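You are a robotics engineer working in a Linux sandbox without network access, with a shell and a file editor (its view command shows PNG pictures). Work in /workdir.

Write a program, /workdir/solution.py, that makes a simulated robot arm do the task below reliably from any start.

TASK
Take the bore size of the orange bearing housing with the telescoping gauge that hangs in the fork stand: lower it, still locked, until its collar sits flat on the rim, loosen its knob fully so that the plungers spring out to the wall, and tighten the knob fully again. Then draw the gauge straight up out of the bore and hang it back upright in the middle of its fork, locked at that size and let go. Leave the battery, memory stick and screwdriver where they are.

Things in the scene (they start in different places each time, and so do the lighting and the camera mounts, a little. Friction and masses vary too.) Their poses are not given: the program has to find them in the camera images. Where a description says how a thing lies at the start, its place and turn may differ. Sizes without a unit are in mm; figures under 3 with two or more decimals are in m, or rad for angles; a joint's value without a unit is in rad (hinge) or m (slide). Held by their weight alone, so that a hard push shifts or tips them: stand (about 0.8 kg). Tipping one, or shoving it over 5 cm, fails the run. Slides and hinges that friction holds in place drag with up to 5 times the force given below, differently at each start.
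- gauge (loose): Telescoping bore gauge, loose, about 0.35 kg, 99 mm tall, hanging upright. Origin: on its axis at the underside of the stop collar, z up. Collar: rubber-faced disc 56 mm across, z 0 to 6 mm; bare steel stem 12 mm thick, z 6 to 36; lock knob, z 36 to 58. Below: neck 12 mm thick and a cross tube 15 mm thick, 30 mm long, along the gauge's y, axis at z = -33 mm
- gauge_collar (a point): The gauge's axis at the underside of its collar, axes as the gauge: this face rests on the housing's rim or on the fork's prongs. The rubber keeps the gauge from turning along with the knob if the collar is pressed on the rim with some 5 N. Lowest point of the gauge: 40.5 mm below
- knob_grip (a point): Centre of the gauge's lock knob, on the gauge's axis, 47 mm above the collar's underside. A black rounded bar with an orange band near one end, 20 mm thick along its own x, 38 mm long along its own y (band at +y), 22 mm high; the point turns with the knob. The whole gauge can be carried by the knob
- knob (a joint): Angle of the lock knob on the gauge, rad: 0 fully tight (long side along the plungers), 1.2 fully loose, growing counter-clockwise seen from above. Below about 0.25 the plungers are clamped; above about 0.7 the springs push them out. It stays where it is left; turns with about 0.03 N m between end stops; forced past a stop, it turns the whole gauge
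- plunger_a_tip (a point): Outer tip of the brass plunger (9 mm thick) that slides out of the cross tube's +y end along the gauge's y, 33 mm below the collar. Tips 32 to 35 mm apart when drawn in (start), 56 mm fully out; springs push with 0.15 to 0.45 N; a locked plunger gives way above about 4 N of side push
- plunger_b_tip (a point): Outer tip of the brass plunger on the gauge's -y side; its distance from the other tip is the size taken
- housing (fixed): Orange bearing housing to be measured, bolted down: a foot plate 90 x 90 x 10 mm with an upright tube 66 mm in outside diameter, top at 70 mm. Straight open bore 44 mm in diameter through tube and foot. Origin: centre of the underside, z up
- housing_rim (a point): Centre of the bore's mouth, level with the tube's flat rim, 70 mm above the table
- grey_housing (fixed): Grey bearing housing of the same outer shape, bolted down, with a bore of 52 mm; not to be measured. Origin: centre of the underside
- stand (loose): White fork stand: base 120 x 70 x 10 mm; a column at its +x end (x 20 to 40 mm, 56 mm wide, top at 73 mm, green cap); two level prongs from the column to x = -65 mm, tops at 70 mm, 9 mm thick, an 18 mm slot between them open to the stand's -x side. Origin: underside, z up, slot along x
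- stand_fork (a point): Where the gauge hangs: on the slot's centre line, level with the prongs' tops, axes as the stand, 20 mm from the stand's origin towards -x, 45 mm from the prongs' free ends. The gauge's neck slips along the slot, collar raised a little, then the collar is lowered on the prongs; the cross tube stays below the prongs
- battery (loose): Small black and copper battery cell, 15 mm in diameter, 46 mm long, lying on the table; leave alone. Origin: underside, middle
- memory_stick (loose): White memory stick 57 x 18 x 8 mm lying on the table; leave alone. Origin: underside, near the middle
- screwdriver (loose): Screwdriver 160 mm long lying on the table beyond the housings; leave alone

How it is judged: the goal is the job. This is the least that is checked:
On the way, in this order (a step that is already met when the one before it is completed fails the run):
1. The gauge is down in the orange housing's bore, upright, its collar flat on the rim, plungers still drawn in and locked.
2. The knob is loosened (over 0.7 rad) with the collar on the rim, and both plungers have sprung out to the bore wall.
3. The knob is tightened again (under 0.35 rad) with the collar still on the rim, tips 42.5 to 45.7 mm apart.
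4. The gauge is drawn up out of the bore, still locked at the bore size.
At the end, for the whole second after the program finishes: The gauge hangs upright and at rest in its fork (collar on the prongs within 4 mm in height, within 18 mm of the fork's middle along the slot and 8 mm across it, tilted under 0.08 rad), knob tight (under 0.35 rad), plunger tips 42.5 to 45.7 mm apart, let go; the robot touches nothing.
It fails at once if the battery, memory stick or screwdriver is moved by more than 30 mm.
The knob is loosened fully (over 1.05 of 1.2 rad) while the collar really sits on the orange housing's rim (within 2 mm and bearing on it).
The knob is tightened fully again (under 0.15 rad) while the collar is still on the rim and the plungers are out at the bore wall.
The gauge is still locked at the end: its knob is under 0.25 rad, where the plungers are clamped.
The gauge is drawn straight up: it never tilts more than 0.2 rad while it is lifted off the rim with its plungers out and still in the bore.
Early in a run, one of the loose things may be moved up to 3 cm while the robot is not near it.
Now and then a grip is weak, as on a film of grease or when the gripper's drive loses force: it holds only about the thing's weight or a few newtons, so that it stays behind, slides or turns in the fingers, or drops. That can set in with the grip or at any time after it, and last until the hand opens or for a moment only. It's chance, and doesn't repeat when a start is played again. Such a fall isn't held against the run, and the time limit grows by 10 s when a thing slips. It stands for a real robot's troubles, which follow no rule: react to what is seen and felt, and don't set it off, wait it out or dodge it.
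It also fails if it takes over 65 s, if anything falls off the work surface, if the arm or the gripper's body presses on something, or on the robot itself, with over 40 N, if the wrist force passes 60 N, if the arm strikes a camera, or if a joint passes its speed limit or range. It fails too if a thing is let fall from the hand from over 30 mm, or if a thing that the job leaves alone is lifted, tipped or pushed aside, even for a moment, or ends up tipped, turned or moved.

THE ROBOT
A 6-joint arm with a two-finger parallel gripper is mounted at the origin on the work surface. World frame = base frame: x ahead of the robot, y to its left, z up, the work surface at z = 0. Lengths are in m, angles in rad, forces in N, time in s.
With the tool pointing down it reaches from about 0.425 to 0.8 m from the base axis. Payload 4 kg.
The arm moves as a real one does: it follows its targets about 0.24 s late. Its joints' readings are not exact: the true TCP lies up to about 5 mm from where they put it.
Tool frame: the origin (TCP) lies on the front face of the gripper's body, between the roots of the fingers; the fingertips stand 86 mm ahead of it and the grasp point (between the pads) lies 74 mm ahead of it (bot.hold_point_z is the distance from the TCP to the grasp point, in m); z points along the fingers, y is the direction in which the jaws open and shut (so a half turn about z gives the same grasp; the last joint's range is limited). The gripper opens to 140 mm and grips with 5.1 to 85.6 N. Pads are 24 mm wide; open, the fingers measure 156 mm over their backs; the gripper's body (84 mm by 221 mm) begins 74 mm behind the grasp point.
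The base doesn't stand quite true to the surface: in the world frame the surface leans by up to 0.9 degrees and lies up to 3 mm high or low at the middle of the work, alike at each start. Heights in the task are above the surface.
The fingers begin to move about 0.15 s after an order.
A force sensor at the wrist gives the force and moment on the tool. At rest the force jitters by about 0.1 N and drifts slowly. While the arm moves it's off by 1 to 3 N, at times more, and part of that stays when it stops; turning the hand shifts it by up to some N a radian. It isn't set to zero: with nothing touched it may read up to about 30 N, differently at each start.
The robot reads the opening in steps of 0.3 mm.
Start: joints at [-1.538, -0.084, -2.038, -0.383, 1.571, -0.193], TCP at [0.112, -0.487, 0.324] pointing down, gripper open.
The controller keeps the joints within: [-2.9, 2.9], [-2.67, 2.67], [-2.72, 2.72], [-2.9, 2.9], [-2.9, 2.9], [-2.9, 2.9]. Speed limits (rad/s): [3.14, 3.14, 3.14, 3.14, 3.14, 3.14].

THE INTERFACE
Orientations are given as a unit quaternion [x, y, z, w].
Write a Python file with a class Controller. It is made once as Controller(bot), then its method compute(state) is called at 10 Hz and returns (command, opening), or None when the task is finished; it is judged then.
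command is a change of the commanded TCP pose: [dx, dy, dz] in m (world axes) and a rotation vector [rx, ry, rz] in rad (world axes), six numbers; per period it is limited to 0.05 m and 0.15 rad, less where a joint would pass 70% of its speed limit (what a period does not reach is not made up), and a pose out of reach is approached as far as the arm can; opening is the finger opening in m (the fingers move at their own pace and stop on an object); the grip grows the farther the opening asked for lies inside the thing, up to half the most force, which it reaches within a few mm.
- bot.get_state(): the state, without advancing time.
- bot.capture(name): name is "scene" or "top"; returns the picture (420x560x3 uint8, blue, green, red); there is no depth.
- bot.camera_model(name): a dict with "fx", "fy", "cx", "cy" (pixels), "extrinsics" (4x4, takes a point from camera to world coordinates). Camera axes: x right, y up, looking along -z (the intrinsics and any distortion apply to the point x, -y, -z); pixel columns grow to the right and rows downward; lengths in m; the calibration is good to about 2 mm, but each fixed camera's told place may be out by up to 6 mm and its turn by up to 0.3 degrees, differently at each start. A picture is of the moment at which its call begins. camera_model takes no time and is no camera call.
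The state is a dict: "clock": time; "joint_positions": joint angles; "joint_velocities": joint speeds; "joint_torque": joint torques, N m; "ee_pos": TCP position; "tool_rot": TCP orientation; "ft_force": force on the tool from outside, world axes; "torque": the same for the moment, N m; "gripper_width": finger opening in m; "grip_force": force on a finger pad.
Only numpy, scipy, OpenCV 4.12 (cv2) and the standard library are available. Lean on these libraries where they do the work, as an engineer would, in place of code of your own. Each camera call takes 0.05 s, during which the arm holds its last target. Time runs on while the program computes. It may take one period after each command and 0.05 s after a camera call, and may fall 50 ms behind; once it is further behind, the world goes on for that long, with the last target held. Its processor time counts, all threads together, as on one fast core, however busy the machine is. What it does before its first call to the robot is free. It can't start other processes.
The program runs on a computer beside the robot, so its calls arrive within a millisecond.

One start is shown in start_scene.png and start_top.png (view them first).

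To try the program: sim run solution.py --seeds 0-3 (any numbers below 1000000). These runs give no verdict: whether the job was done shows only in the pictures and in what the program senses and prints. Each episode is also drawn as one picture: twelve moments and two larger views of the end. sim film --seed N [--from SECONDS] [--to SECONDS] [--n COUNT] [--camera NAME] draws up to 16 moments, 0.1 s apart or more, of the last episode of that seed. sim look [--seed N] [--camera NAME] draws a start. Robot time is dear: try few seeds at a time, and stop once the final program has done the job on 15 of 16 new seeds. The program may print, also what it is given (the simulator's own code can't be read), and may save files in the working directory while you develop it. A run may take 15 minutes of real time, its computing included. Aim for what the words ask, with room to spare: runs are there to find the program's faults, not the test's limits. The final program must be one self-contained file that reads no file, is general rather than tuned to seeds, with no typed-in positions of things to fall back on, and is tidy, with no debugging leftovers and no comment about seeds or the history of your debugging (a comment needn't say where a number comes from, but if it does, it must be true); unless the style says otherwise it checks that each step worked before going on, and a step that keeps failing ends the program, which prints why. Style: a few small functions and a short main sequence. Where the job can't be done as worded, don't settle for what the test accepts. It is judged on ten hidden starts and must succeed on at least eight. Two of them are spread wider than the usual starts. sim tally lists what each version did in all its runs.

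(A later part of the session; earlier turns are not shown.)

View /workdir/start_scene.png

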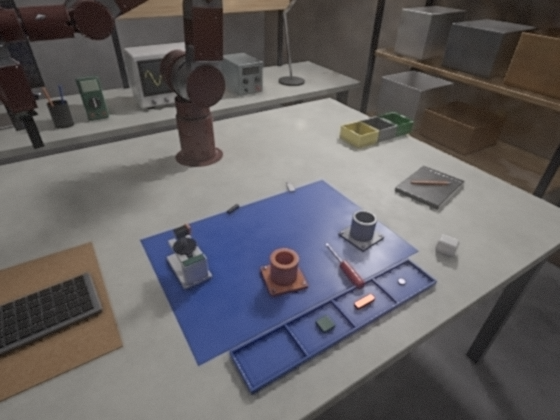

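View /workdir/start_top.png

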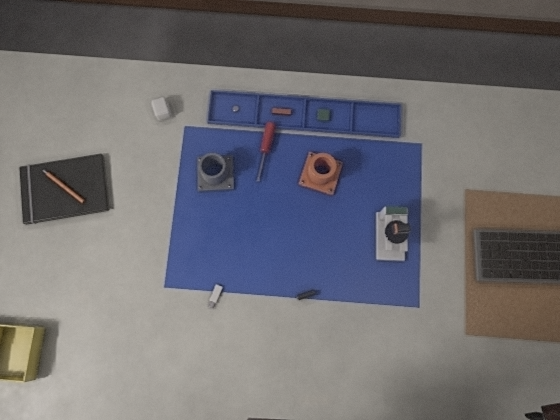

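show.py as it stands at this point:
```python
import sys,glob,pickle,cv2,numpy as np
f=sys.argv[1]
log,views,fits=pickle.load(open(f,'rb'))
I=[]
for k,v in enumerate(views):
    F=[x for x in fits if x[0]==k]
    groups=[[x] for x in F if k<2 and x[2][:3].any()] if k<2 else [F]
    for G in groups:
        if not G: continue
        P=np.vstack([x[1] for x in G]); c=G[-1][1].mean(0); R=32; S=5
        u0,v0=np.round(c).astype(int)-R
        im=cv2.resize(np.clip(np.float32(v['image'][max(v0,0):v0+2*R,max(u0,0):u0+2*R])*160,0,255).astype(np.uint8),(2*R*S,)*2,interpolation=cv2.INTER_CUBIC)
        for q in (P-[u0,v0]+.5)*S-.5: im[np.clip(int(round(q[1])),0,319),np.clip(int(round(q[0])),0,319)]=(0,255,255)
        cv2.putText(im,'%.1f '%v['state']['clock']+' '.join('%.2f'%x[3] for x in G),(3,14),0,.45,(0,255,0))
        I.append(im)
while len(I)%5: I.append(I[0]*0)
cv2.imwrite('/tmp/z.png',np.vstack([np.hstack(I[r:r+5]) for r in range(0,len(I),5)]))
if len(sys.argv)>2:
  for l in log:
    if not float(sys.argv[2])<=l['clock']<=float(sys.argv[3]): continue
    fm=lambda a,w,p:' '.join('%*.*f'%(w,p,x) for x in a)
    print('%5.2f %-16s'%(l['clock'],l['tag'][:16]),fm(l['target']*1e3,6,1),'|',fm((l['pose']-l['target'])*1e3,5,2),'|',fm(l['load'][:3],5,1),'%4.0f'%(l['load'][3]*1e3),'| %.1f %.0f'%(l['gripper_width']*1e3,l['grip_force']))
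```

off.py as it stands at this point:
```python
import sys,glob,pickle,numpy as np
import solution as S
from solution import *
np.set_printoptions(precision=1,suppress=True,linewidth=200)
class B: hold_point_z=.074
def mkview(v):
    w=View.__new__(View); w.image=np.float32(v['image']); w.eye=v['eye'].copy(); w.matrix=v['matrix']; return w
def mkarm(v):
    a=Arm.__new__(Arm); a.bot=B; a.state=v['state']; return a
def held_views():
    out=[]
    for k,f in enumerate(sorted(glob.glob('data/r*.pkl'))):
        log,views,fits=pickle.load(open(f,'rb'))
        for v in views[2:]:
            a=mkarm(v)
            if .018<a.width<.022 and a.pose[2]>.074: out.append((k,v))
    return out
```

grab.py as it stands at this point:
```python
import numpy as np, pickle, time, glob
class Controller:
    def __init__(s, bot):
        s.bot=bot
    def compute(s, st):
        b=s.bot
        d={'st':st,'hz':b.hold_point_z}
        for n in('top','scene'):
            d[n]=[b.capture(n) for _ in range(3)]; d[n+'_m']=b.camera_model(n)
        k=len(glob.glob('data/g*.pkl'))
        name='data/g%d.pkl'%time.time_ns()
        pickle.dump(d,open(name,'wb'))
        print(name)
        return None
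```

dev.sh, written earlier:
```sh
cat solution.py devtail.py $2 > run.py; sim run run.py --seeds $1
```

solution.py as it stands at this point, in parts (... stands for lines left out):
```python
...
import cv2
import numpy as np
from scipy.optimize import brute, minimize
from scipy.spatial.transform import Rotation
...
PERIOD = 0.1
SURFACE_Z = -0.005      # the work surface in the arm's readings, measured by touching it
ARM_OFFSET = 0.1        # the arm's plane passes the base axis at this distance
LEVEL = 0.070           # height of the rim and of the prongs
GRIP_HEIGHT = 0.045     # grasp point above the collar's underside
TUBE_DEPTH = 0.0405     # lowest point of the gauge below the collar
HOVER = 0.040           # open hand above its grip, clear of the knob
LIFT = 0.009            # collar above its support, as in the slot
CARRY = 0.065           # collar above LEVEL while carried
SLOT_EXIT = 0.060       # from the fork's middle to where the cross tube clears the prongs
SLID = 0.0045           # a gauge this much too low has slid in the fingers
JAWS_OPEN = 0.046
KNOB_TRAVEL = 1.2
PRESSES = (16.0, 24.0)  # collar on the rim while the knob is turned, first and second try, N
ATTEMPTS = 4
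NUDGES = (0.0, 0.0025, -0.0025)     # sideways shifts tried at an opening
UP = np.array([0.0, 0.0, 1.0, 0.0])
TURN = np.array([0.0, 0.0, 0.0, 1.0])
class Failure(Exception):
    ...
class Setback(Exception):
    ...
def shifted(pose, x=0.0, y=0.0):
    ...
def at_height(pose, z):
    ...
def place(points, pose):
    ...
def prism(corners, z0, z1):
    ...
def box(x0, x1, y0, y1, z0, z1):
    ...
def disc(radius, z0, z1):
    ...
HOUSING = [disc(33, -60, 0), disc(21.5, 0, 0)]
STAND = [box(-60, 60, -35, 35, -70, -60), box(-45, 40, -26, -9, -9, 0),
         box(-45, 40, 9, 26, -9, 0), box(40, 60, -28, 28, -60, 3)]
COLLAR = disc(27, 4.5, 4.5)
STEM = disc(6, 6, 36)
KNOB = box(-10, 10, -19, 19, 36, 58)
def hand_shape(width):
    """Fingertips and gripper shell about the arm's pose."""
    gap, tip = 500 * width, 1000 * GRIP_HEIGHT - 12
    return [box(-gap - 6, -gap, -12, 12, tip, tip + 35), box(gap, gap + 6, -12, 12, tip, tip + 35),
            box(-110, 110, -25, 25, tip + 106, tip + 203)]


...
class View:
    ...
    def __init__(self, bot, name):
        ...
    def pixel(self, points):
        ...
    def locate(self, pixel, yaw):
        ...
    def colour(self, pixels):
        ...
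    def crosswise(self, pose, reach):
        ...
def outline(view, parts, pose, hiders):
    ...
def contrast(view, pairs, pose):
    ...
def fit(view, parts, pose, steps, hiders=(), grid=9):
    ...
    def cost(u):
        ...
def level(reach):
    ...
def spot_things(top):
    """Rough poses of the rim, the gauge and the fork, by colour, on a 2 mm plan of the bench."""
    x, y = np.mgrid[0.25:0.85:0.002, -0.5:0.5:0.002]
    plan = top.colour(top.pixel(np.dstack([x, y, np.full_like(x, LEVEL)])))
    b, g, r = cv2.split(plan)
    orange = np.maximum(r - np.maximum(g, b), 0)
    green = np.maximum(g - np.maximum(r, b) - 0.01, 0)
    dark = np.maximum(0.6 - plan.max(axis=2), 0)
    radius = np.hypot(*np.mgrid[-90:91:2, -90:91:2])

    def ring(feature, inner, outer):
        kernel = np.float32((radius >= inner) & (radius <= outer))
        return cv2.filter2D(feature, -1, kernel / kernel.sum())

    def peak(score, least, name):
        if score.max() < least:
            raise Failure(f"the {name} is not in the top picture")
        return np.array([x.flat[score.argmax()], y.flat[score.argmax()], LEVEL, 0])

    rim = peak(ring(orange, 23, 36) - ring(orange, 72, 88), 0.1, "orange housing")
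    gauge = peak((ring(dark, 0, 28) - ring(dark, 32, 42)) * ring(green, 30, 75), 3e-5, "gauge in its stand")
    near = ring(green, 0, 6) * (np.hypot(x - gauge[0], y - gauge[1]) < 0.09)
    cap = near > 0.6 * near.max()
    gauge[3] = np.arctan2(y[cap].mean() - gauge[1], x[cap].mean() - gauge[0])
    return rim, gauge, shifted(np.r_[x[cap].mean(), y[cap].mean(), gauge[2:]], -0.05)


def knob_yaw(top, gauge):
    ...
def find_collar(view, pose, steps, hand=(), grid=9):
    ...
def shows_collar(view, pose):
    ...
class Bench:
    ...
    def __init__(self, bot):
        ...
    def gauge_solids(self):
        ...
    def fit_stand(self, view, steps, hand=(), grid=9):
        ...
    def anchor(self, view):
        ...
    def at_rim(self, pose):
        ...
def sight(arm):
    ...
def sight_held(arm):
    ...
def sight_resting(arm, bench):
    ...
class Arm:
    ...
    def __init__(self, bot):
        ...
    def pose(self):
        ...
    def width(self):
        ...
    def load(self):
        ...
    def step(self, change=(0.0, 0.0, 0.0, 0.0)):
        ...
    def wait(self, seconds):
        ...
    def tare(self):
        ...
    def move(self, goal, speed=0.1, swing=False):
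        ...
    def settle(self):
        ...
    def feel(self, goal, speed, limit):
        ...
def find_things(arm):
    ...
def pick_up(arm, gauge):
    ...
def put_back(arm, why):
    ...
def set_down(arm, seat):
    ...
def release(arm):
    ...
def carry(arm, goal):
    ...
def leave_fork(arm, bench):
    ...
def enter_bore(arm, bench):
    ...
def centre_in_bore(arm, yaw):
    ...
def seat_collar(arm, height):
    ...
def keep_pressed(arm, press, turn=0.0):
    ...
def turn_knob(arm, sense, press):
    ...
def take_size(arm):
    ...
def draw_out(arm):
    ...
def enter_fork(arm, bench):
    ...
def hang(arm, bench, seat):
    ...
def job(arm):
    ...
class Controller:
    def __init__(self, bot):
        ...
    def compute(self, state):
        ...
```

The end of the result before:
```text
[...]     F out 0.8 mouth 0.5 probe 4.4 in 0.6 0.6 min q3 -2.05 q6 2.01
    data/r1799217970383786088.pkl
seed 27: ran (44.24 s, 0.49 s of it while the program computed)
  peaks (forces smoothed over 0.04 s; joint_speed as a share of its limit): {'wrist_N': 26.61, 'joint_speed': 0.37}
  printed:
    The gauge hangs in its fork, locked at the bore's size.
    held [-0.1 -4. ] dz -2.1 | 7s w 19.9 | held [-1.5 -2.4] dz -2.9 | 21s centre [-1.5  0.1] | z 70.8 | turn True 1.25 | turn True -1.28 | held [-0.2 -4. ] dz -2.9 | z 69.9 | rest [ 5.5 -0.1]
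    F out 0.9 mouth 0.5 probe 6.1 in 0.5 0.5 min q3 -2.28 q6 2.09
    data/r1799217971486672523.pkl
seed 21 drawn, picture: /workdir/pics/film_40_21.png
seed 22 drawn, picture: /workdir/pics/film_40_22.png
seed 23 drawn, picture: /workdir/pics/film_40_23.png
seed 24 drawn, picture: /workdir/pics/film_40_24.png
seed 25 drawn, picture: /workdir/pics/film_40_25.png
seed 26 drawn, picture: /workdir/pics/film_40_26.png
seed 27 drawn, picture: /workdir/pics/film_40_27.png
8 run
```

```bash
cd /workdir; python3 show.py data/r1799217954904997171.pkl; python3 - <<'E'
from off import *
I=[]
for f in ('data/r1799217911146339839.pkl','data/r1799217954904997171.pkl'):
    log,views,fits=pickle.load(open(f,'rb'))
    I.append(np.hstack([np.clip(np.float32(v['image'])*150,0,255).astype(np.uint8) for v in views[:3]+views[:1]][:3]))
cv2.imwrite('/tmp/a.png',np.vstack(I))
E
```

View /tmp/a.png

View /tmp/z.png

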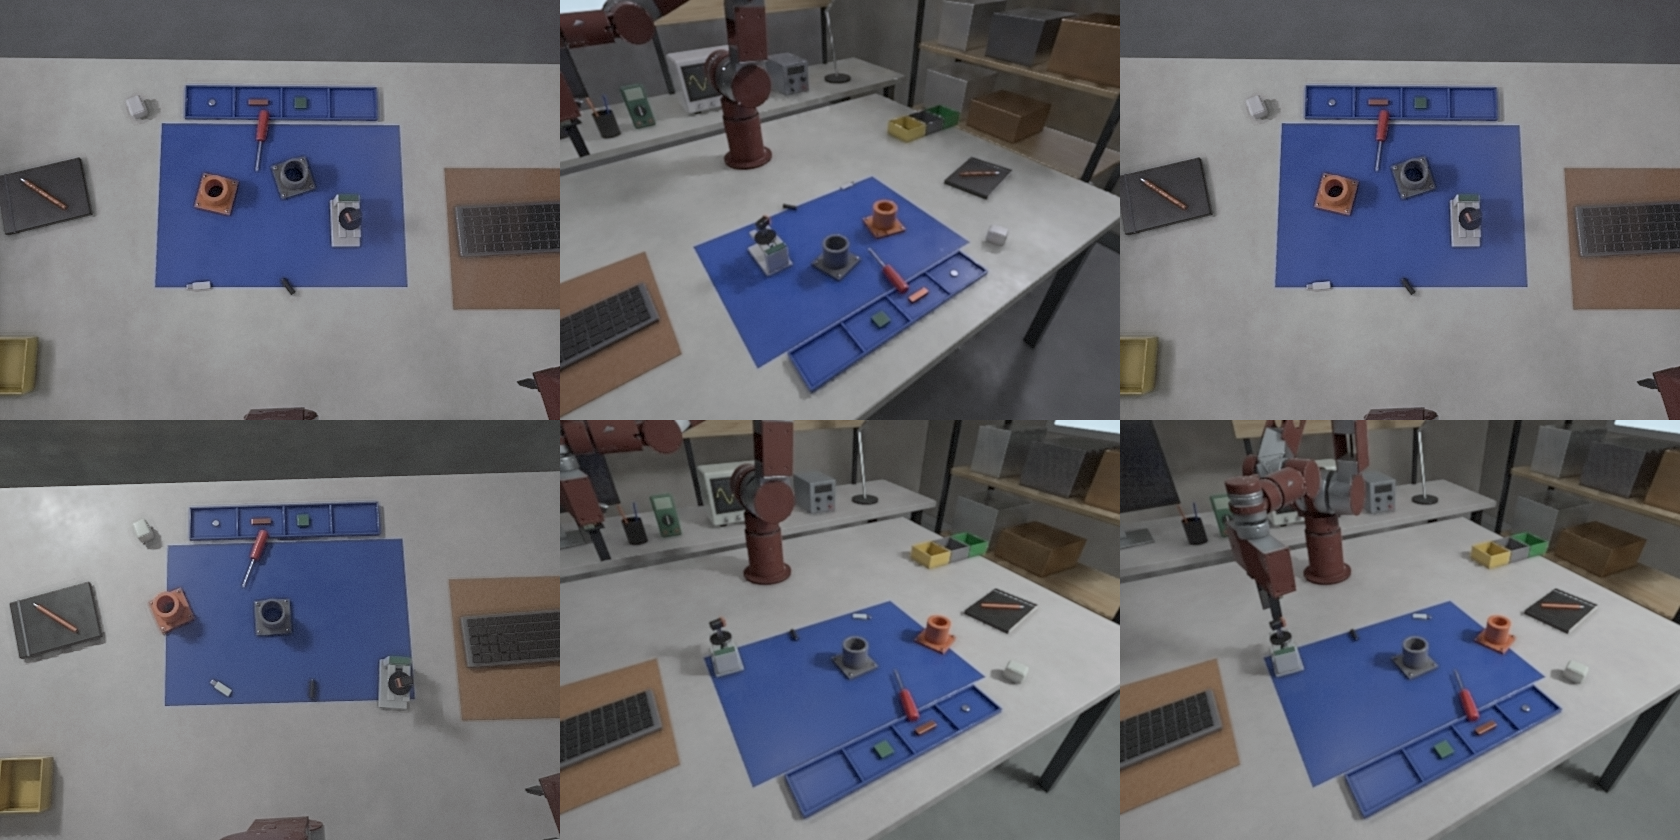

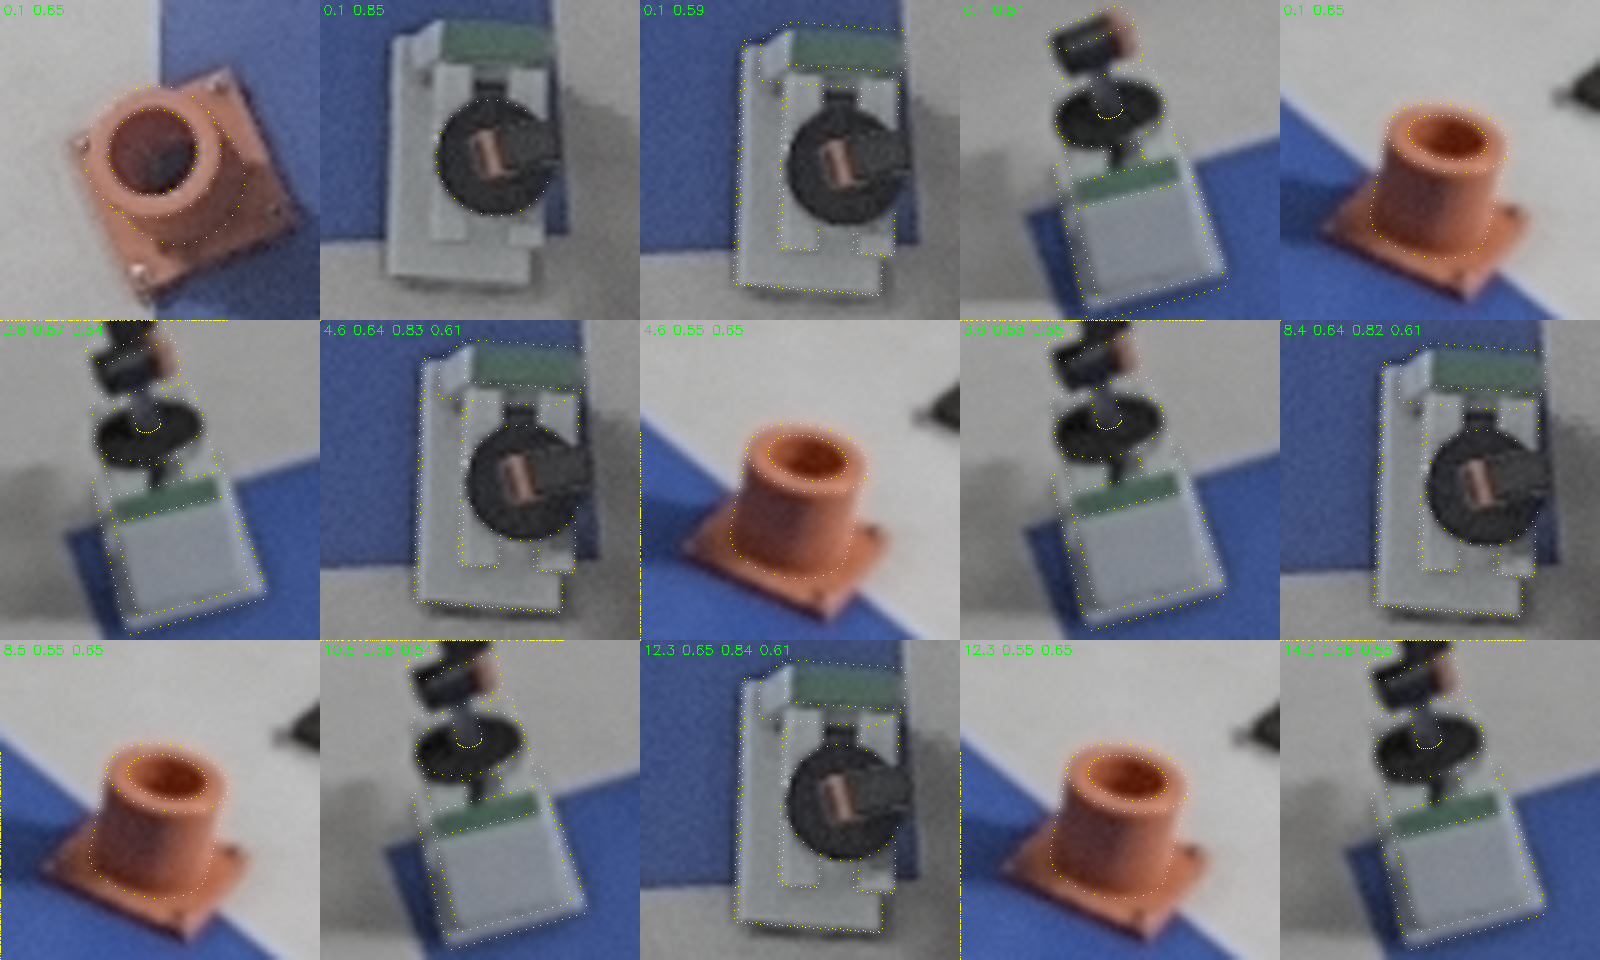

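```bash
cd /workdir; sed -i 's/range(3)/range(1)/' grab.py; sim run grab.py --seeds 100-147 | grep -E 'seed|data/' | paste - - | awk '{gsub(":","",$2); print "mv",$NF,"data/s"$2".pkl"}' | sh; ls data/s*.pkl | wc -l
cat > flip.py <<'E'
def enter_bore(arm, bench):
    yield from arm.move(at_height(arm.target, LEVEL+CARRY)); p=arm.target
    f=np.arctan2(-.39-p[1],1.17-p[0])
    for d in (0,.8,np.pi/2,2.4,np.pi):
        yield from arm.move(np.r_[p[:3],f+d]); yield from arm.settle(); v,o=sight_held(arm)
        e=np.array(v.crosswise(p,1.)); print(round(d,1),'collar-hand',(FITS[-1][2]-arm.pose)@e.T*1e3,'hand',(FITS[-2][2]-arm.pose)@e.T*1e3)
    raise Failure('done')
E
sh dev.sh 21,24,27 flip.py | grep -v -E 'peaks|drawn'
python3 - <<'E'
from off import *
log,views,fits=pickle.load(open('data/r1799217954904997171.pkl','rb'))
print([f[2]*1e3 for f in fits])
E
```

```text
64
seed 21: ran (18.55 s, 0.4 s of it while the program computed)
  printed:
    0 collar-hand [-4.  -2.7] hand [-0.9  1.3]
    0.8 collar-hand [-2.  -3.3] hand [-1.7  0.4]
    1.6 collar-hand [-0.5 -2.8] hand [-1.5  0.1]
    2.4 collar-hand [ 1.1 -2.8] hand [-0.9  0.2]
    3.1 collar-hand [ 2.5 -3.4] hand [-1.2  1.5]
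    Stopped: done.
    held [-0.5 -2.8] dz -1.4 | 7s w 19.9 | held [-0.7 -3.9] dz -3.3 | held [-0.4 -2. ] dz -4.0 | held [-0.1 -0.5] dz -3.4 | held [0.2 1.1] dz -3.4 | held [0.4 2.5] dz -4.1
    F out 0.5 mouth 0.0 probe 0.0 in 0.0 0.0 min q3 -2.17 q6 1.53
    data/r1799218061025424456.pkl
seed 24: ran (18.62 s, 0.38 s of it while the program computed)
  printed:
    0 collar-hand [-4.1 -1.1] hand [ 3.5 -4.5]
    0.8 collar-hand [-2. -1.] hand [ 1.8 -5.5]
    1.6 collar-hand [-2.2 -0. ] hand [ 2.4 -6.2]
    2.4 collar-hand [-1.8 -0. ] hand [ 2.8 -5.6]
    3.1 collar-hand [-2.1 -1. ] hand [ 3.2 -4.3]
    Stopped: done.
    held [-0.4 -3.6] dz -2.4 | 7s w 19.9 | held [-0.4 -4.1] dz -1.3 | held [-0.2 -2. ] dz -1.2 | held [-0.2 -2.2] dz -0.0 | held [-0.2 -1.8] dz -0.0 | held [-0.2 -2.1] dz -1.3
    F out 0.8 mouth 0.0 probe 0.0 in 0.0 0.0 min q3 -2.05 q6 1.23
    data/r1799218060331831867.pkl
seed 27: ran (18.39 s, 0.44 s of it while the program computed)
  printed:
    0 collar-hand [-3.8 -2.7] hand [ 4.4 -6.8]
    0.8 collar-hand [-2.3 -1.3] hand [ 3.5 -8.2]
    1.6 collar-hand [-1.7 -1.3] hand [ 3.7 -8.6]
    2.4 collar-hand [-1.3 -1.6] hand [ 4.5 -7.7]
    3.1 collar-hand [-0.3 -2.4] hand [ 4.2 -7.1]
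    Stopped: done.
    held [-0.1 -3.8] dz 0.2 | 7s w 19.9 | held [-0.1 -3.8] dz -3.2 | held [-0.1 -2.3] dz -1.6 | held [-0.1 -1.7] dz -1.6 | held [-0.  -1.3] dz -1.9 | held [-0.  -0.3] dz -2.9
    F out 0.9 mouth 0.0 probe 0.0 in 0.0 0.0 min q3 -2.17 q6 1.20
    data/r1799218060330406737.pkl
3 run
[array([609.7, 283.9,  70. ,   0. ]), array([ 404.3, -266.6,   70. ,  188.3]), array([ 411.1, -266.5,   70. , -101.6]), array([12.2, -3.8,  0. ,  0. ]), array([621.6, 277.8,  70. ,   0. ]), array([ 406.2, -275.4,  111.2,  187.7]), array([-1.8,  0. ,  2.5,  0. ]), array([609.7, 284. ,  70. ,   0. ]), array([ 404.3, -266.3,   70. ,  193.5]), array([ 410. , -266.4,   70. ,  -97.3]), array([13.9, -3.7,  0. ,  0. ]), array([621.7, 277.5,  70. ,   0. ]), array([ 406.3, -269.2,  105.4,  193.6]), array([-2. , -0.3,  2.6,  0. ]), array([609.7, 284. ,  70. ,   0. ]), array([ 404.3, -266.4,   70. ,  188.8]), array([ 410.6, -266.6,   70. ,  -99.4]), array([13.4, -3.6,  0. ,  0. ]), array([621.4, 277.6,  70. ,   0. ]), array([ 406.3, -269.4,  105.4,  188.9]), array([-2.2,  0.3,  3. ,  0. ]), array([609.6, 284. ,  70. ,   0. ]), array([ 404.5, -266.3,   70. ,  190.6]), array([ 409.9, -266.5,   70. ,  -96.5]), array([13.3, -3.7,  0. ,  0. ]), array([621.6, 277.6,  70. ,   0. ]), array([ 406.4, -269.3,  105.4,  190.7]), array([-1.9, -0.3,  2.4,  0. ])]
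```

```bash
cd /workdir; cat >> off.py <<'E'
class Bt:
    def __init__(s,d,k=0): s.d=d; s.k=k
    def capture(s,n): return s.d[n][s.k]
    def camera_model(s,n): return s.d[n+'_m']
def starts(): return {int(f[6:-4]):pickle.load(open(f,'rb')) for f in sorted(glob.glob('data/s*.pkl'))}
E
cat > /tmp/t13.py <<'E'
import sys; sys.path.insert(0,'/workdir')
from off import *
for f in sorted(glob.glob('data/r*.pkl'))[9:]:
    log,views,fits=pickle.load(open(f,'rb'))
    L=[l for l in log if l['tag']=='pick_up']
    if not L: continue
    y=L[0]['pose'][3]; ax=np.array([np.cos(y),np.sin(y)]); p=L[0]['pose']
    print(f[-10:],'rel %.2f'%(y-np.arctan2(-.39-p[1],1.17-p[0])),' '.join('%.0f:%.1f'%(l['gripper_width']*1e3,l['load'][:2]@ax) for l in L[2:8]))
# top-view detection scores
import solution
def scores(top):
    x, y = np.mgrid[0.25:0.85:0.002, -0.5:0.5:0.002]
    plan = top.colour(top.pixel(np.dstack([x, y, np.full_like(x, LEVEL)])))
    b, g, r = cv2.split(plan)
    radius = np.hypot(*np.mgrid[-90:91:2, -90:91:2])
    def ring(feature, inner, outer):
        kernel = np.float32((radius >= inner) & (radius <= outer))
        return cv2.filter2D(feature, -1, kernel / kernel.sum())
    orange = np.maximum(r - np.maximum(g, b), 0)
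    green = np.maximum(np.minimum(g-r, g - (r+b)/2) - 0.02, 0)
    light=plan.min(2)
    def second(s):
        a=np.unravel_index(s.argmax(),s.shape); m=s.max()
        s=s.copy(); cv2.circle(s,(int(a[1]),int(a[0])),30,0,-1); return np.array([x[a],y[a],m,s.max()])
    dark=np.maximum(0.7 - plan.max(axis=2), 0)
    sg=np.maximum(ring(dark,0,26)-ring(dark,31,40),0)
    return np.r_[second(ring(orange, 23, 36) - ring(orange, 72, 88))[2:],second(sg*ring(green,30,75)*1e3),second(sg*ring(light,31,40))]
T={k:View(Bt(d),'top') for k,d in starts().items()}
T[20]=mkview(pickle.load(open('data/r1799217911146339839.pkl','rb'))[1][0])
np.set_printoptions(precision=3)
for k,t in T.items():
    s=scores(t)
    if s[4]<.3 or s[4]/s[5]<4 or s[0]/s[1]<1.7 or k==20: print(k,s)
E
python3 /tmp/t13.py
```

```text
635960.pkl rel -0.26 33:-0.1 29:0.0 26:-0.1 23:-1.2 20:-3.8 20:-2.2
537045.pkl rel -0.32 33:0.1 29:0.1 26:-0.0 23:-4.3 20:-2.8 20:-0.5
648963.pkl rel -0.19 33:0.1 29:0.2 26:-2.2 23:-3.1 20:-3.2 20:-2.1
544687.pkl rel -0.45 33:0.1 29:0.0 26:-4.0 23:-1.4 20:0.2 20:-0.4
919672.pkl rel 0.44 33:0.1 29:0.0 26:0.0 23:0.1 21:0.0 20:-0.3
645966.pkl rel -0.34 33:-0.2 30:-4.3 26:-2.5 23:-2.3 20:-2.0 20:-2.6
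554469.pkl rel -0.48 33:0.1 29:-3.0 26:-3.4 23:-3.6 20:-3.2 20:-1.9
494860.pkl rel -0.22 33:-0.0 30:-3.9 26:-1.4 23:-1.3 20:-3.5 20:-2.1
786088.pkl rel 0.18 33:-0.1 29:-0.0 26:0.0 23:-2.7 20:-3.3 20:-2.3
672523.pkl rel -0.38 33:-0.0 30:-2.7 26:-2.0 23:-1.8 20:-2.1 20:-1.9
406737.pkl rel -0.38 33:-0.1 29:-2.5 26:-2.1 23:-1.8 20:-2.4 20:-2.1
831867.pkl rel -0.22 33:-0.1 30:-3.8 26:-1.9 23:-2.0 20:-3.9 20:-2.4
424456.pkl rel -0.48 33:0.2 29:0.0 26:-2.0 23:-2.9 20:-3.2 20:-1.8
102 [ 0.272  0.097  0.432 -0.14   0.672  0.194  0.432 -0.138  0.216  0.155]
108 [ 0.273  0.132  0.64  -0.114  0.757  0.192  0.64  -0.114  0.273  0.135]
128 [ 0.298  0.123  0.444 -0.258  0.561  0.171  0.444 -0.256  0.281  0.136]
13 [ 0.268  0.116  0.6   -0.228  0.808  0.207  0.6   -0.228  0.234  0.15 ]
131 [ 0.281  0.113  0.604 -0.304  1.054  0.276  0.604 -0.304  0.307  0.132]
142 [ 0.261  0.117  0.578 -0.352  0.896  0.245  0.578 -0.352  0.246  0.113]
143 [ 0.255  0.103  0.442 -0.162  0.709  0.184  0.442 -0.162  0.231  0.182]
145 [ 0.266  0.119  0.416 -0.262  0.839  0.237  0.416 -0.262  0.242  0.122]
6 [ 0.266  0.109  0.52  -0.132  0.634  0.159  0.52  -0.132  0.206  0.102]
20 [ 0.295  0.12   0.534 -0.174  0.287  0.095  0.534 -0.174  0.216  0.155]
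```

```bash
cd /workdir; python3 - <<'E'
s=open('solution.py').read()
def rep(a,b):
    global s
    assert a in s,a
    s=s.replace(a,b)
rep("tip + 106, tip + 203","tip + 108, tip + 205")
rep('''np.maximum(g - np.maximum(r, b) - 0.01, 0)
    dark = np.maximum(0.6 - plan.max(axis=2), 0)''','''np.maximum(np.minimum(g - r, g - (r + b) / 2) - 0.02, 0)
    dark = np.maximum(0.7 - plan.max(axis=2), 0)''')
rep('''    gauge = peak((ring(dark, 0, 28) - ring(dark, 32, 42)) * ring(green, 30, 75), 3e-5, "gauge in its stand")
''','''    on_white = (ring(dark, 0, 26) - ring(dark, 31, 40)) * ring(plan.min(axis=2), 31, 40)
    gauge = peak(on_white * ring(green, 30, 75), 5e-5, "gauge in its stand")
''')
open('solution.py','w').write(s)
E
cat > /tmp/t14.py <<'E'
import sys; sys.path.insert(0,'/workdir')
from off import *
L=[]
for k,d in starts().items():
    b=Bench(Bt(d)); w=View(Bt(d),'scene'); sh=w.locate(b.fork_pixel,0)-b.fork; sh[3]=0
    L.append([b,w,sh,View(Bt(d),'top')])
pickle.dump(L,open('/tmp/L.pkl','wb'))
for nm,z in (('cap',.003),('collar',.006)):
  I=[]
  for cam in (1,3):
    acc=0
    for e in L:
        b=e[0]; w=e[cam]; sh=e[2] if cam==1 else 0
        # anchor on the collar's far half
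        g=b.gauge+sh
        if cam==1:
            P=disc(27.3,6,6); hid=[place(STEM,g),place(KNOB,g)]
            pr=outline(w,[P],g,hid); dd=(w.eye-g[:3])[:2]; dd/=np.linalg.norm(dd); pr=pr[(place(pr[:,0],g)-g[:3])[:,:2]@dd<.008]
            u=brute(lambda u:-contrast(w,pr,g+[*u,0,0]),[(-.005,.005)]*2,Ns=11); sh=sh+[*u,0,0]
            if nm=='cap': e.append(u)
        X,Y=np.meshgrid(np.linspace(.08,-.08,640),np.linspace(.08,-.08,640),indexing='ij')
        pose=(b.fork if nm=='cap' else np.r_[b.gauge[:3],b.fork[3]])+sh
        acc=acc+w.colour(w.pixel(place(np.stack([X,Y,X*0+z],-1),pose)))/len(L)
    im=np.clip(acc*170,0,255).astype(np.uint8)
    for k in range(-80,80,10):
        for j in range(-80,80,10): cv2.circle(im,(320+k*4,320+j*4),1 if k and j else 3,(0,255,255),-1)
    I.append(im)
  cv2.imwrite('/tmp/%s.png'%nm,np.hstack(I))
U=np.array([e[4] for e in L])*1e3; print(U.mean(0),U.std(0),np.sort(U[:,0]))
cv2.imwrite('/tmp/z.png',np.vstack([cv2.imread('/tmp/cap.png'),cv2.imread('/tmp/collar.png')]))
print(np.array([[*b.gauge[:2]*1e3,b.gauge[3]*57,b.fork[3]*57,*b.rim[:2]*1e3,*(Rotation.from_euler('z',-b.fork[3]).apply((b.gauge-b.fork)[:3])[:2]*1e3),*sh[:2]*1e3,*(w.locate(b.rim_pixel,0)-b.rim)[:2]*1e3] for b,w,sh,*_ in L]))
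E
python3 /tmp/t14.py
```

View /tmp/z.png

```text
[ 0.5 -0.9] [1.4 0.8] [-3.  -2.  -1.9 -1.1 -1.1 -1.1 -1.1 -1.  -1.  -1.  -1.  -1.  -1.  -1.  -0.6 -0.2 -0.2 -0.1 -0.1 -0.1 -0.1 -0.   0.   0.   0.1  0.2  0.4  0.4  0.4  0.5  0.6  0.7  0.8  0.9  1.   1.   1.   1.   1.
  1.   1.   1.   1.   1.   1.   1.   1.1  1.1  1.1  1.1  1.1  1.2  1.3  1.3  1.9  2.   2.1  2.1  2.2  2.3  2.3  4.   4.1  4.7]
[[ 520.9 -151.7   -4.6  -19.8  580.2  230.9    1.3    0.3   -8.9   -1.2  -13.6    4.4]
 [ 597.  -292.8   21.9   17.7  559.2 -104.9   -3.5    1.2   14.7  -12.3   11.6  -13.2]
 [ 461.5 -338.7    5.5  -13.7  533.4   94.9   -0.5   -2.3    8.     1.8    3.6    5. ]
 [ 434.7 -216.8   -0.5  -18.6  515.5  351.1    3.3    0.3    6.3    9.4    6.    12.9]
 [ 547.  -147.5    4.5    3.8  541.8  203.2   -3.1    0.7    6.8    0.5    4.6   -2.2]
 [ 430.7 -139.4   -1.    -8.6  629.3   11.9    0.    -0.2   -4.2   -6.8   -9.7   -5.6]
 [ 429.3 -339.3   24.9   14.8  538.9  114.4    1.5   -1.6    7.8  -17.9    5.3  -20.5]
 [ 519.2 -191.7  -12.1  -15.1  498.6  161.2   -2.4    0.6   15.4   -3.7   14.2   -5. ]
 [ 551.1 -211.9    4.3   -0.5  519.5  -39.5   -2.7   -0.5   -5.6   -9.5   -9.    -8.1]
 [ 643.  -186.5  -13.5   -1.6  616.7  253.8    0.6   -0.3   -1.6    0.7   -5.3    3. ]
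 [ 538.2 -122.5   36.3    9.4  440.7  160.2   -0.7   -1.    12.7    2.3   13.3   -1. ]
 [ 637.  -113.6   14.2   -6.3  469.5  -27.4   -4.7   -1.1   -1.1    3.6   -1.     4.1]
 [ 436.9 -178.4    0.2   -6.8  570.9  302.2   -0.4   -0.5    8.8   14.1    5.9   13. ]
 [ 379.  -180.7  -35.5  -19.   612.6   33.9   -4.9    0.1    8.7   -5.     4.9   -4.9]
 [ 511.9 -267.5   15.8   -0.2  600.8  200.1   -3.3    1.2   25.1    1.9   22.7   -6.4]
 [ 382.8 -300.9   32.9    5.7  592.9  156.8    1.2   -1.     6.6    8.9   -1.5    8.6]
 [ 410.7 -280.   -27.5  -19.3  471.   136.7   -5.1   -0.7    8.9  -10.1    6.4  -10.7]
 [ 589.1 -185.8   -3.7    3.9  638.7    2.7   -2.2    1.3   -5.3   -2.3   -8.2   -2.1]
 [ 498.1 -366.4   16.7    8.2  591.5  -33.2   -1.2   -1.6    3.4    9.7   -0.6   11.4]
 [ 403.6 -276.5   17.5   11.8  534.1  264.9   -5.6   -1.3   14.9   -8.9   12.3  -11.5]
 [ 528.4 -146.1   23.4   18.1  428.8  131.2   -1.3    0.8    7.    -4.9    8.9   -7. ]
 [ 647.5 -180.3   -5.3   -5.8  461.9  334.1   -1.5   -1.2    1.3   -8.2   -2.1   -8.4]
 [ 536.6  -78.5   14.3  -11.7  460.2  147.3   -1.3   -1.6    5.8   -7.9    4.9  -11.2]
 [ 652.9 -188.7  -29.2  -14.3  557.4  225.6    1.1   -1.5   -0.4  -11.1   -2.5   -9.2]
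 [ 502.2 -195.2  -26.1  -13.3  533.5  121.3   -3.    -1.2   13.5   -6.1   11.1   -8.9]
 [ 448.5 -306.5    3.4    6.5  500.1  158.1   -0.6   -0.5    9.8    2.7    8.2   -0.1]
 [ 437.7 -151.    -0.5    2.8  556.6  240.7    0.4    0.4   12.5    9.5    7.8    8.3]
 [ 487.5 -301.1  -26.1  -12.6  577.8  -59.9    0.8    0.    17.4    1.5   12.4   -0.2]
 [ 470.4 -192.8  -17.7  -12.8  609.8   57.5   -4.9    0.6   -2.8   -3.6   -5.7   -1.9]
 [ 625.8  -93.9   22.9    9.9  455.6  -59.3   -0.6    0.8   -6.    11.6   -5.2   10. ]
 [ 530.5 -172.9    9.3  -12.8  641.   190.7   -4.7    0.1    5.2   -2.6    2.3   -6.2]
 [ 531.7 -157.9   41.9   19.3  449.6  307.8   -3.7   -0.9    2.6    4.9    1.7    6.5]
 [ 512.8 -269.7   35.7   16.   611.6  333.3   -2.8    0.4   -9.    -2.8  -12.1   -1.8]
 [ 442.8 -256.7   14.3   -4.1  496.5  -71.3   -3.7   -0.5    8.9    1.8    4.9   -0.3]
 [ 581.3 -184.2    9.7   15.7  530.5   75.8    1.7    0.     3.2   -3.7    4.1   -4.7]
 [ 599.2 -227.2  -30.9   -9.9  680.1   59.    -6.1    1.1   -6.1   -4.2   -8.7   -5.6]
 [ 546.  -182.6   -1.4   -4.1  555.4  245.8    0.5   -1.    -2.4   -4.8   -6.1   -4.6]
 [ 601.4 -300.7   -6.2  -14.4  559.2  158.6   -5.     0.2   14.8    1.3   10.6    0.3]
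 [ 460.2 -227.5   38.6   14.8  669.5  -36.9    0.5    0.7    3.8    1.8   -2.2    1.9]
 [ 524.1 -279.9   19.4    1.7  531.7    7.6    0.3   -0.9    9.7   -3.1    3.2   -5.1]
 [ 467.8 -241.4   23.3   10.9  458.8 -104.5   -3.1    0.5   10.     3.2    8.3    2.3]
 [ 403.6 -266.9   24.3   19.3  635.2  -70.4   -3.7   -0.3    4.4    6.7    1.6    8.5]
 [ 498.8 -192.3  -13.6   -5.5  441.3  123.     1.5   -0.5    6.2   -8.1    6.1  -12.5]
 [ 408.6 -152.4   -2.9    4.5  541.   185.6   -3.1    0.     4.8   -6.7    4.4   -5.9]
 [ 456.3 -235.4    1.8   17.6  612.1  211.9    1.5   -0.3    0.5   -0.3   -2.9    0.8]
 [ 613.8 -304.1  -28.9  -17.   561.7  -23.4    2.9   -1.6   -3.2    4.7   -5.3    6.6]
 [ 496.5 -182.1   25.5   14.3  488.2  -43.8   -0.3    0.2    5.6   -3.7    2.6   -4.1]
 [ 552.6 -199.9  -21.9  -11.1  494.9  345.1   -1.    -0.4   10.7   -4.7    9.5   -6.1]
 [ 551.4 -288.1  -17.6  -12.8  443.6  231.2   -1.    -0.2   14.8   -1.9   11.8   -6.9]
 [ 577.9 -350.6   12.3   17.9  571.7  190.6    0.7   -1.5    6.9   -8.2    4.7  -11.7]
 [ 442.  -162.3   -6.1    6.2  643.2   59.     1.     0.4   13.6   -2.1    6.8   -3.6]
 [ 535.6 -369.4    1.3  -18.   487.6   99.4   -3.9   -0.4   19.6    6.3   17.8    5.3]
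 [ 416.4 -261.1    9.3  -11.8  569.8  190.7    0.     0.2    8.5   -3.4    8.7   -4.3]
 [ 595.7 -292.9    5.1   -6.4  484.7  111.8    2.1   -1.4    3.8    0.1    2.8   -1.4]
 [ 442.6 -163.4   11.8    1.8  441.4   49.3    1.1   -0.5    6.8   -5.     4.6   -5.5]
 [ 465.3 -260.5  -16.6  -17.9  527.1   54.3   -0.5   -0.8    9.1   -5.3    4.7   -5.4]
 [ 492.8 -223.   -37.4  -16.6  554.   351.9   -0.3   -0.6    1.2    3.2   -6.7    0.5]
 [ 495.9 -310.    -9.2    3.9  616.1  181.1   -4.8   -1.     7.2    4.     2.6   -1.2]
 [ 644.1 -221.8  -29.9  -17.2  601.   -36.1   -1.9   -1.    -2.6   -4.2   -4.2   -2.4]
 [ 484.  -121.8  -29.6   -9.   478.8  324.4   -5.6   -0.5    5.7   -4.6    0.5   -4.3]
 [ 520.  -131.4   -8.6   -5.2  605.2  174.2    3.5   -0.2    6.7   -0.3    1.9    1. ]
 [ 444.  -217.1    6.3  -11.2  682.1  -59.5   -2.7    0.4   -1.3    4.5   -4.5    3.9]
 [ 481.4 -137.4    9.3   11.5  427.   328.7    2.3   -0.6   14.9    0.4   15.9   -7.5]
 [ 455.9 -139.9   31.7   10.7  457.5  241.     0.     1.2   -4.9   -1.1  -10.2   -0.6]]
```

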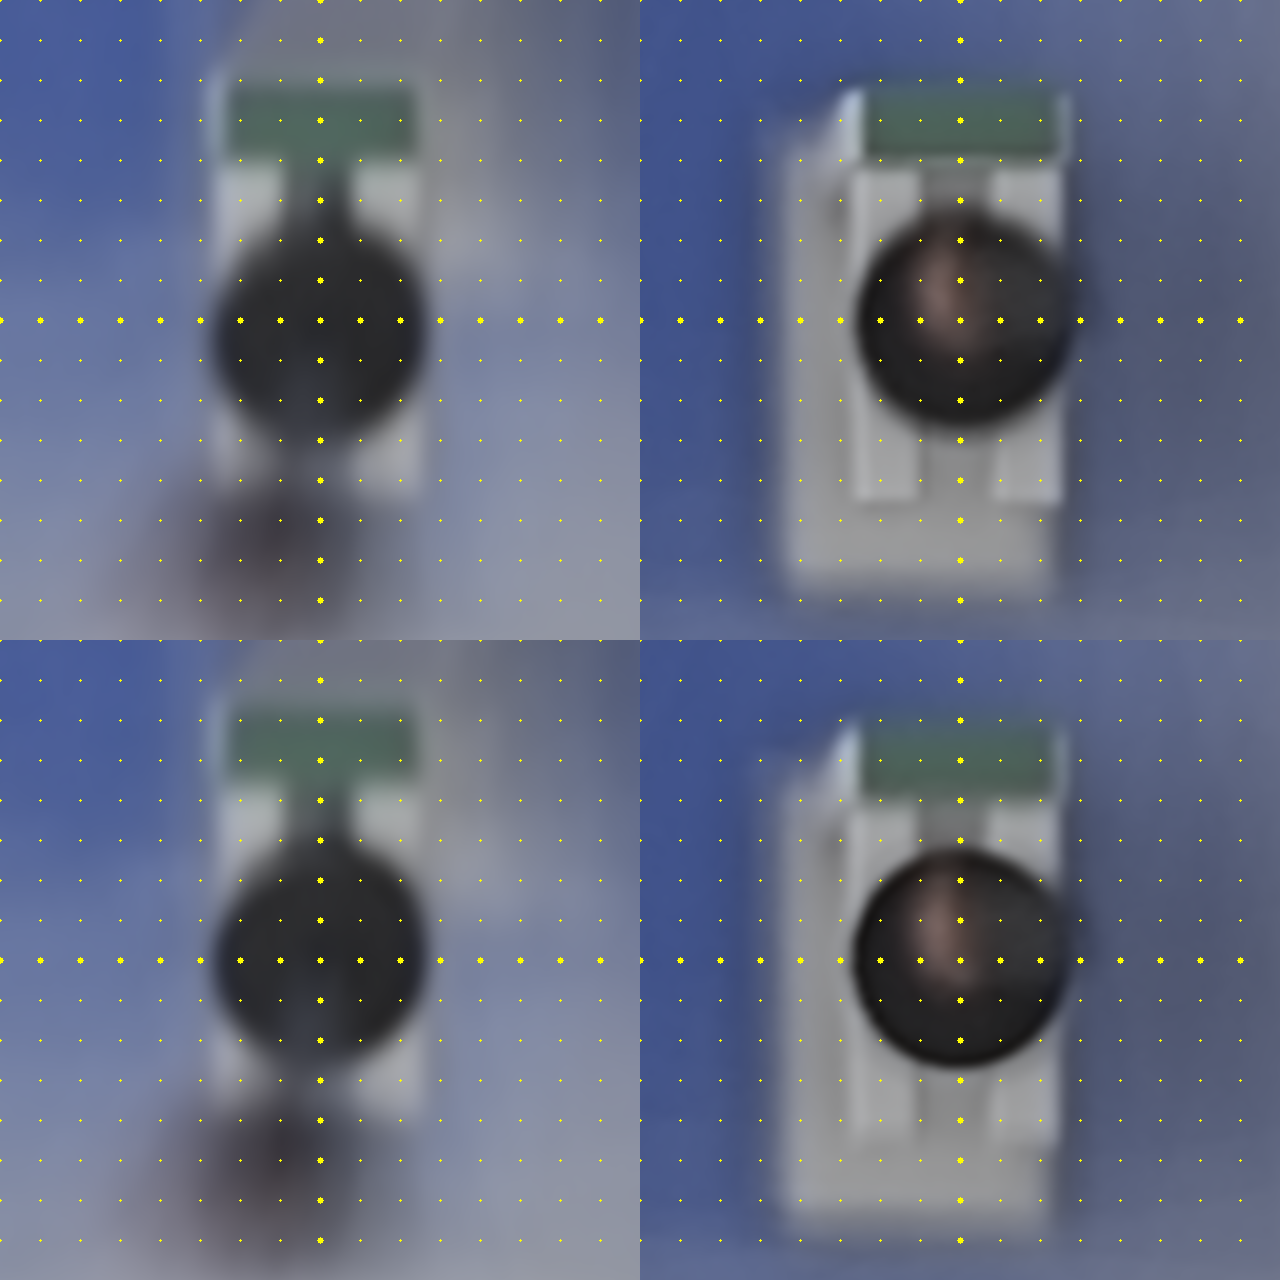

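```bash
cd /workdir; cat > /tmp/t15.py <<'E'
import sys; sys.path.insert(0,'/workdir')
from off import *
L=pickle.load(open('/tmp/L.pkl','rb'))
ref=[]
for b,w,sh,t in L:
    g=b.gauge+sh; pr=outline(w,[disc(27.3,6,6)],g,[place(STEM,g),place(KNOB,g)]); dd=(w.eye-g[:3])[:2]; dd/=np.linalg.norm(dd); pr=pr[(place(pr[:,0],g)-g[:3])[:,:2]@dd<.008]
    u=brute(lambda u:-contrast(w,pr,g+[*u,0,0]),[(-.005,.005)]*2,Ns=21); ref.append(sh+[*u,0,0])
CAP=box(40,59,-24,24,3,3); K2=box(-8.5,8.5,-17.5,17.5,37.5,56.5)
Sx=[box(-60,60,-35,35,-70,-60),*STAND[1:3],box(40,60,-27,27,-60,0)]
for name,st,kn in (('base',STAND,KNOB),('cap',STAND+[CAP],KNOB),('k2',STAND,K2),('cap k2',STAND+[CAP],K2),('low col',Sx+[CAP],K2),('no base',STAND[1:]+[CAP],K2),('cap only',STAND[1:3]+[CAP],K2)):
    E=[]
    for (b,w,sh,t),r in zip(L,ref):
        f=fit(t,st,b.fork,[*level(.003),.03*TURN],b.gauge_solids(),grid=3) if len(st)>3 else b.fork
        so=[place(p,f) for p in st]+[place(p,b.gauge) for p in (COLLAR,STEM,kn)]
        E.append(((fit(w,so,sh,level(.008),grid=11)-r)@np.array(w.crosswise(b.gauge,1.)).T*1e3))
    E=np.array(E); print(name,E.mean(0),E.std(0).round(2).tolist(),E.min(0),E.max(0))
E
python3 /tmp/t15.py
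```

```text
base [0.8 0.5] [0.66, 0.82] [-0.8 -1.4] [2.3 3. ]
cap [0.8 0.3] [0.64, 0.75] [-0.5 -1.7] [2.7 2.6]
k2 [0.7 0.9] [0.56, 0.66] [-0.8 -0.7] [1.9 2.9]
cap k2 [0.6 0.7] [0.57, 0.67] [-0.4 -1.3] [2.3 2.4]
low col [0.6 1.1] [0.59, 0.66] [-0.5 -0.1] [2.3 3.2]
no base [0.5 0.4] [0.66, 0.63] [-1.1 -1.1] [2.1 1.6]
cap only [0.2 0.8] [0.51, 0.64] [-0.8 -0.9] [1.4 3. ]
```

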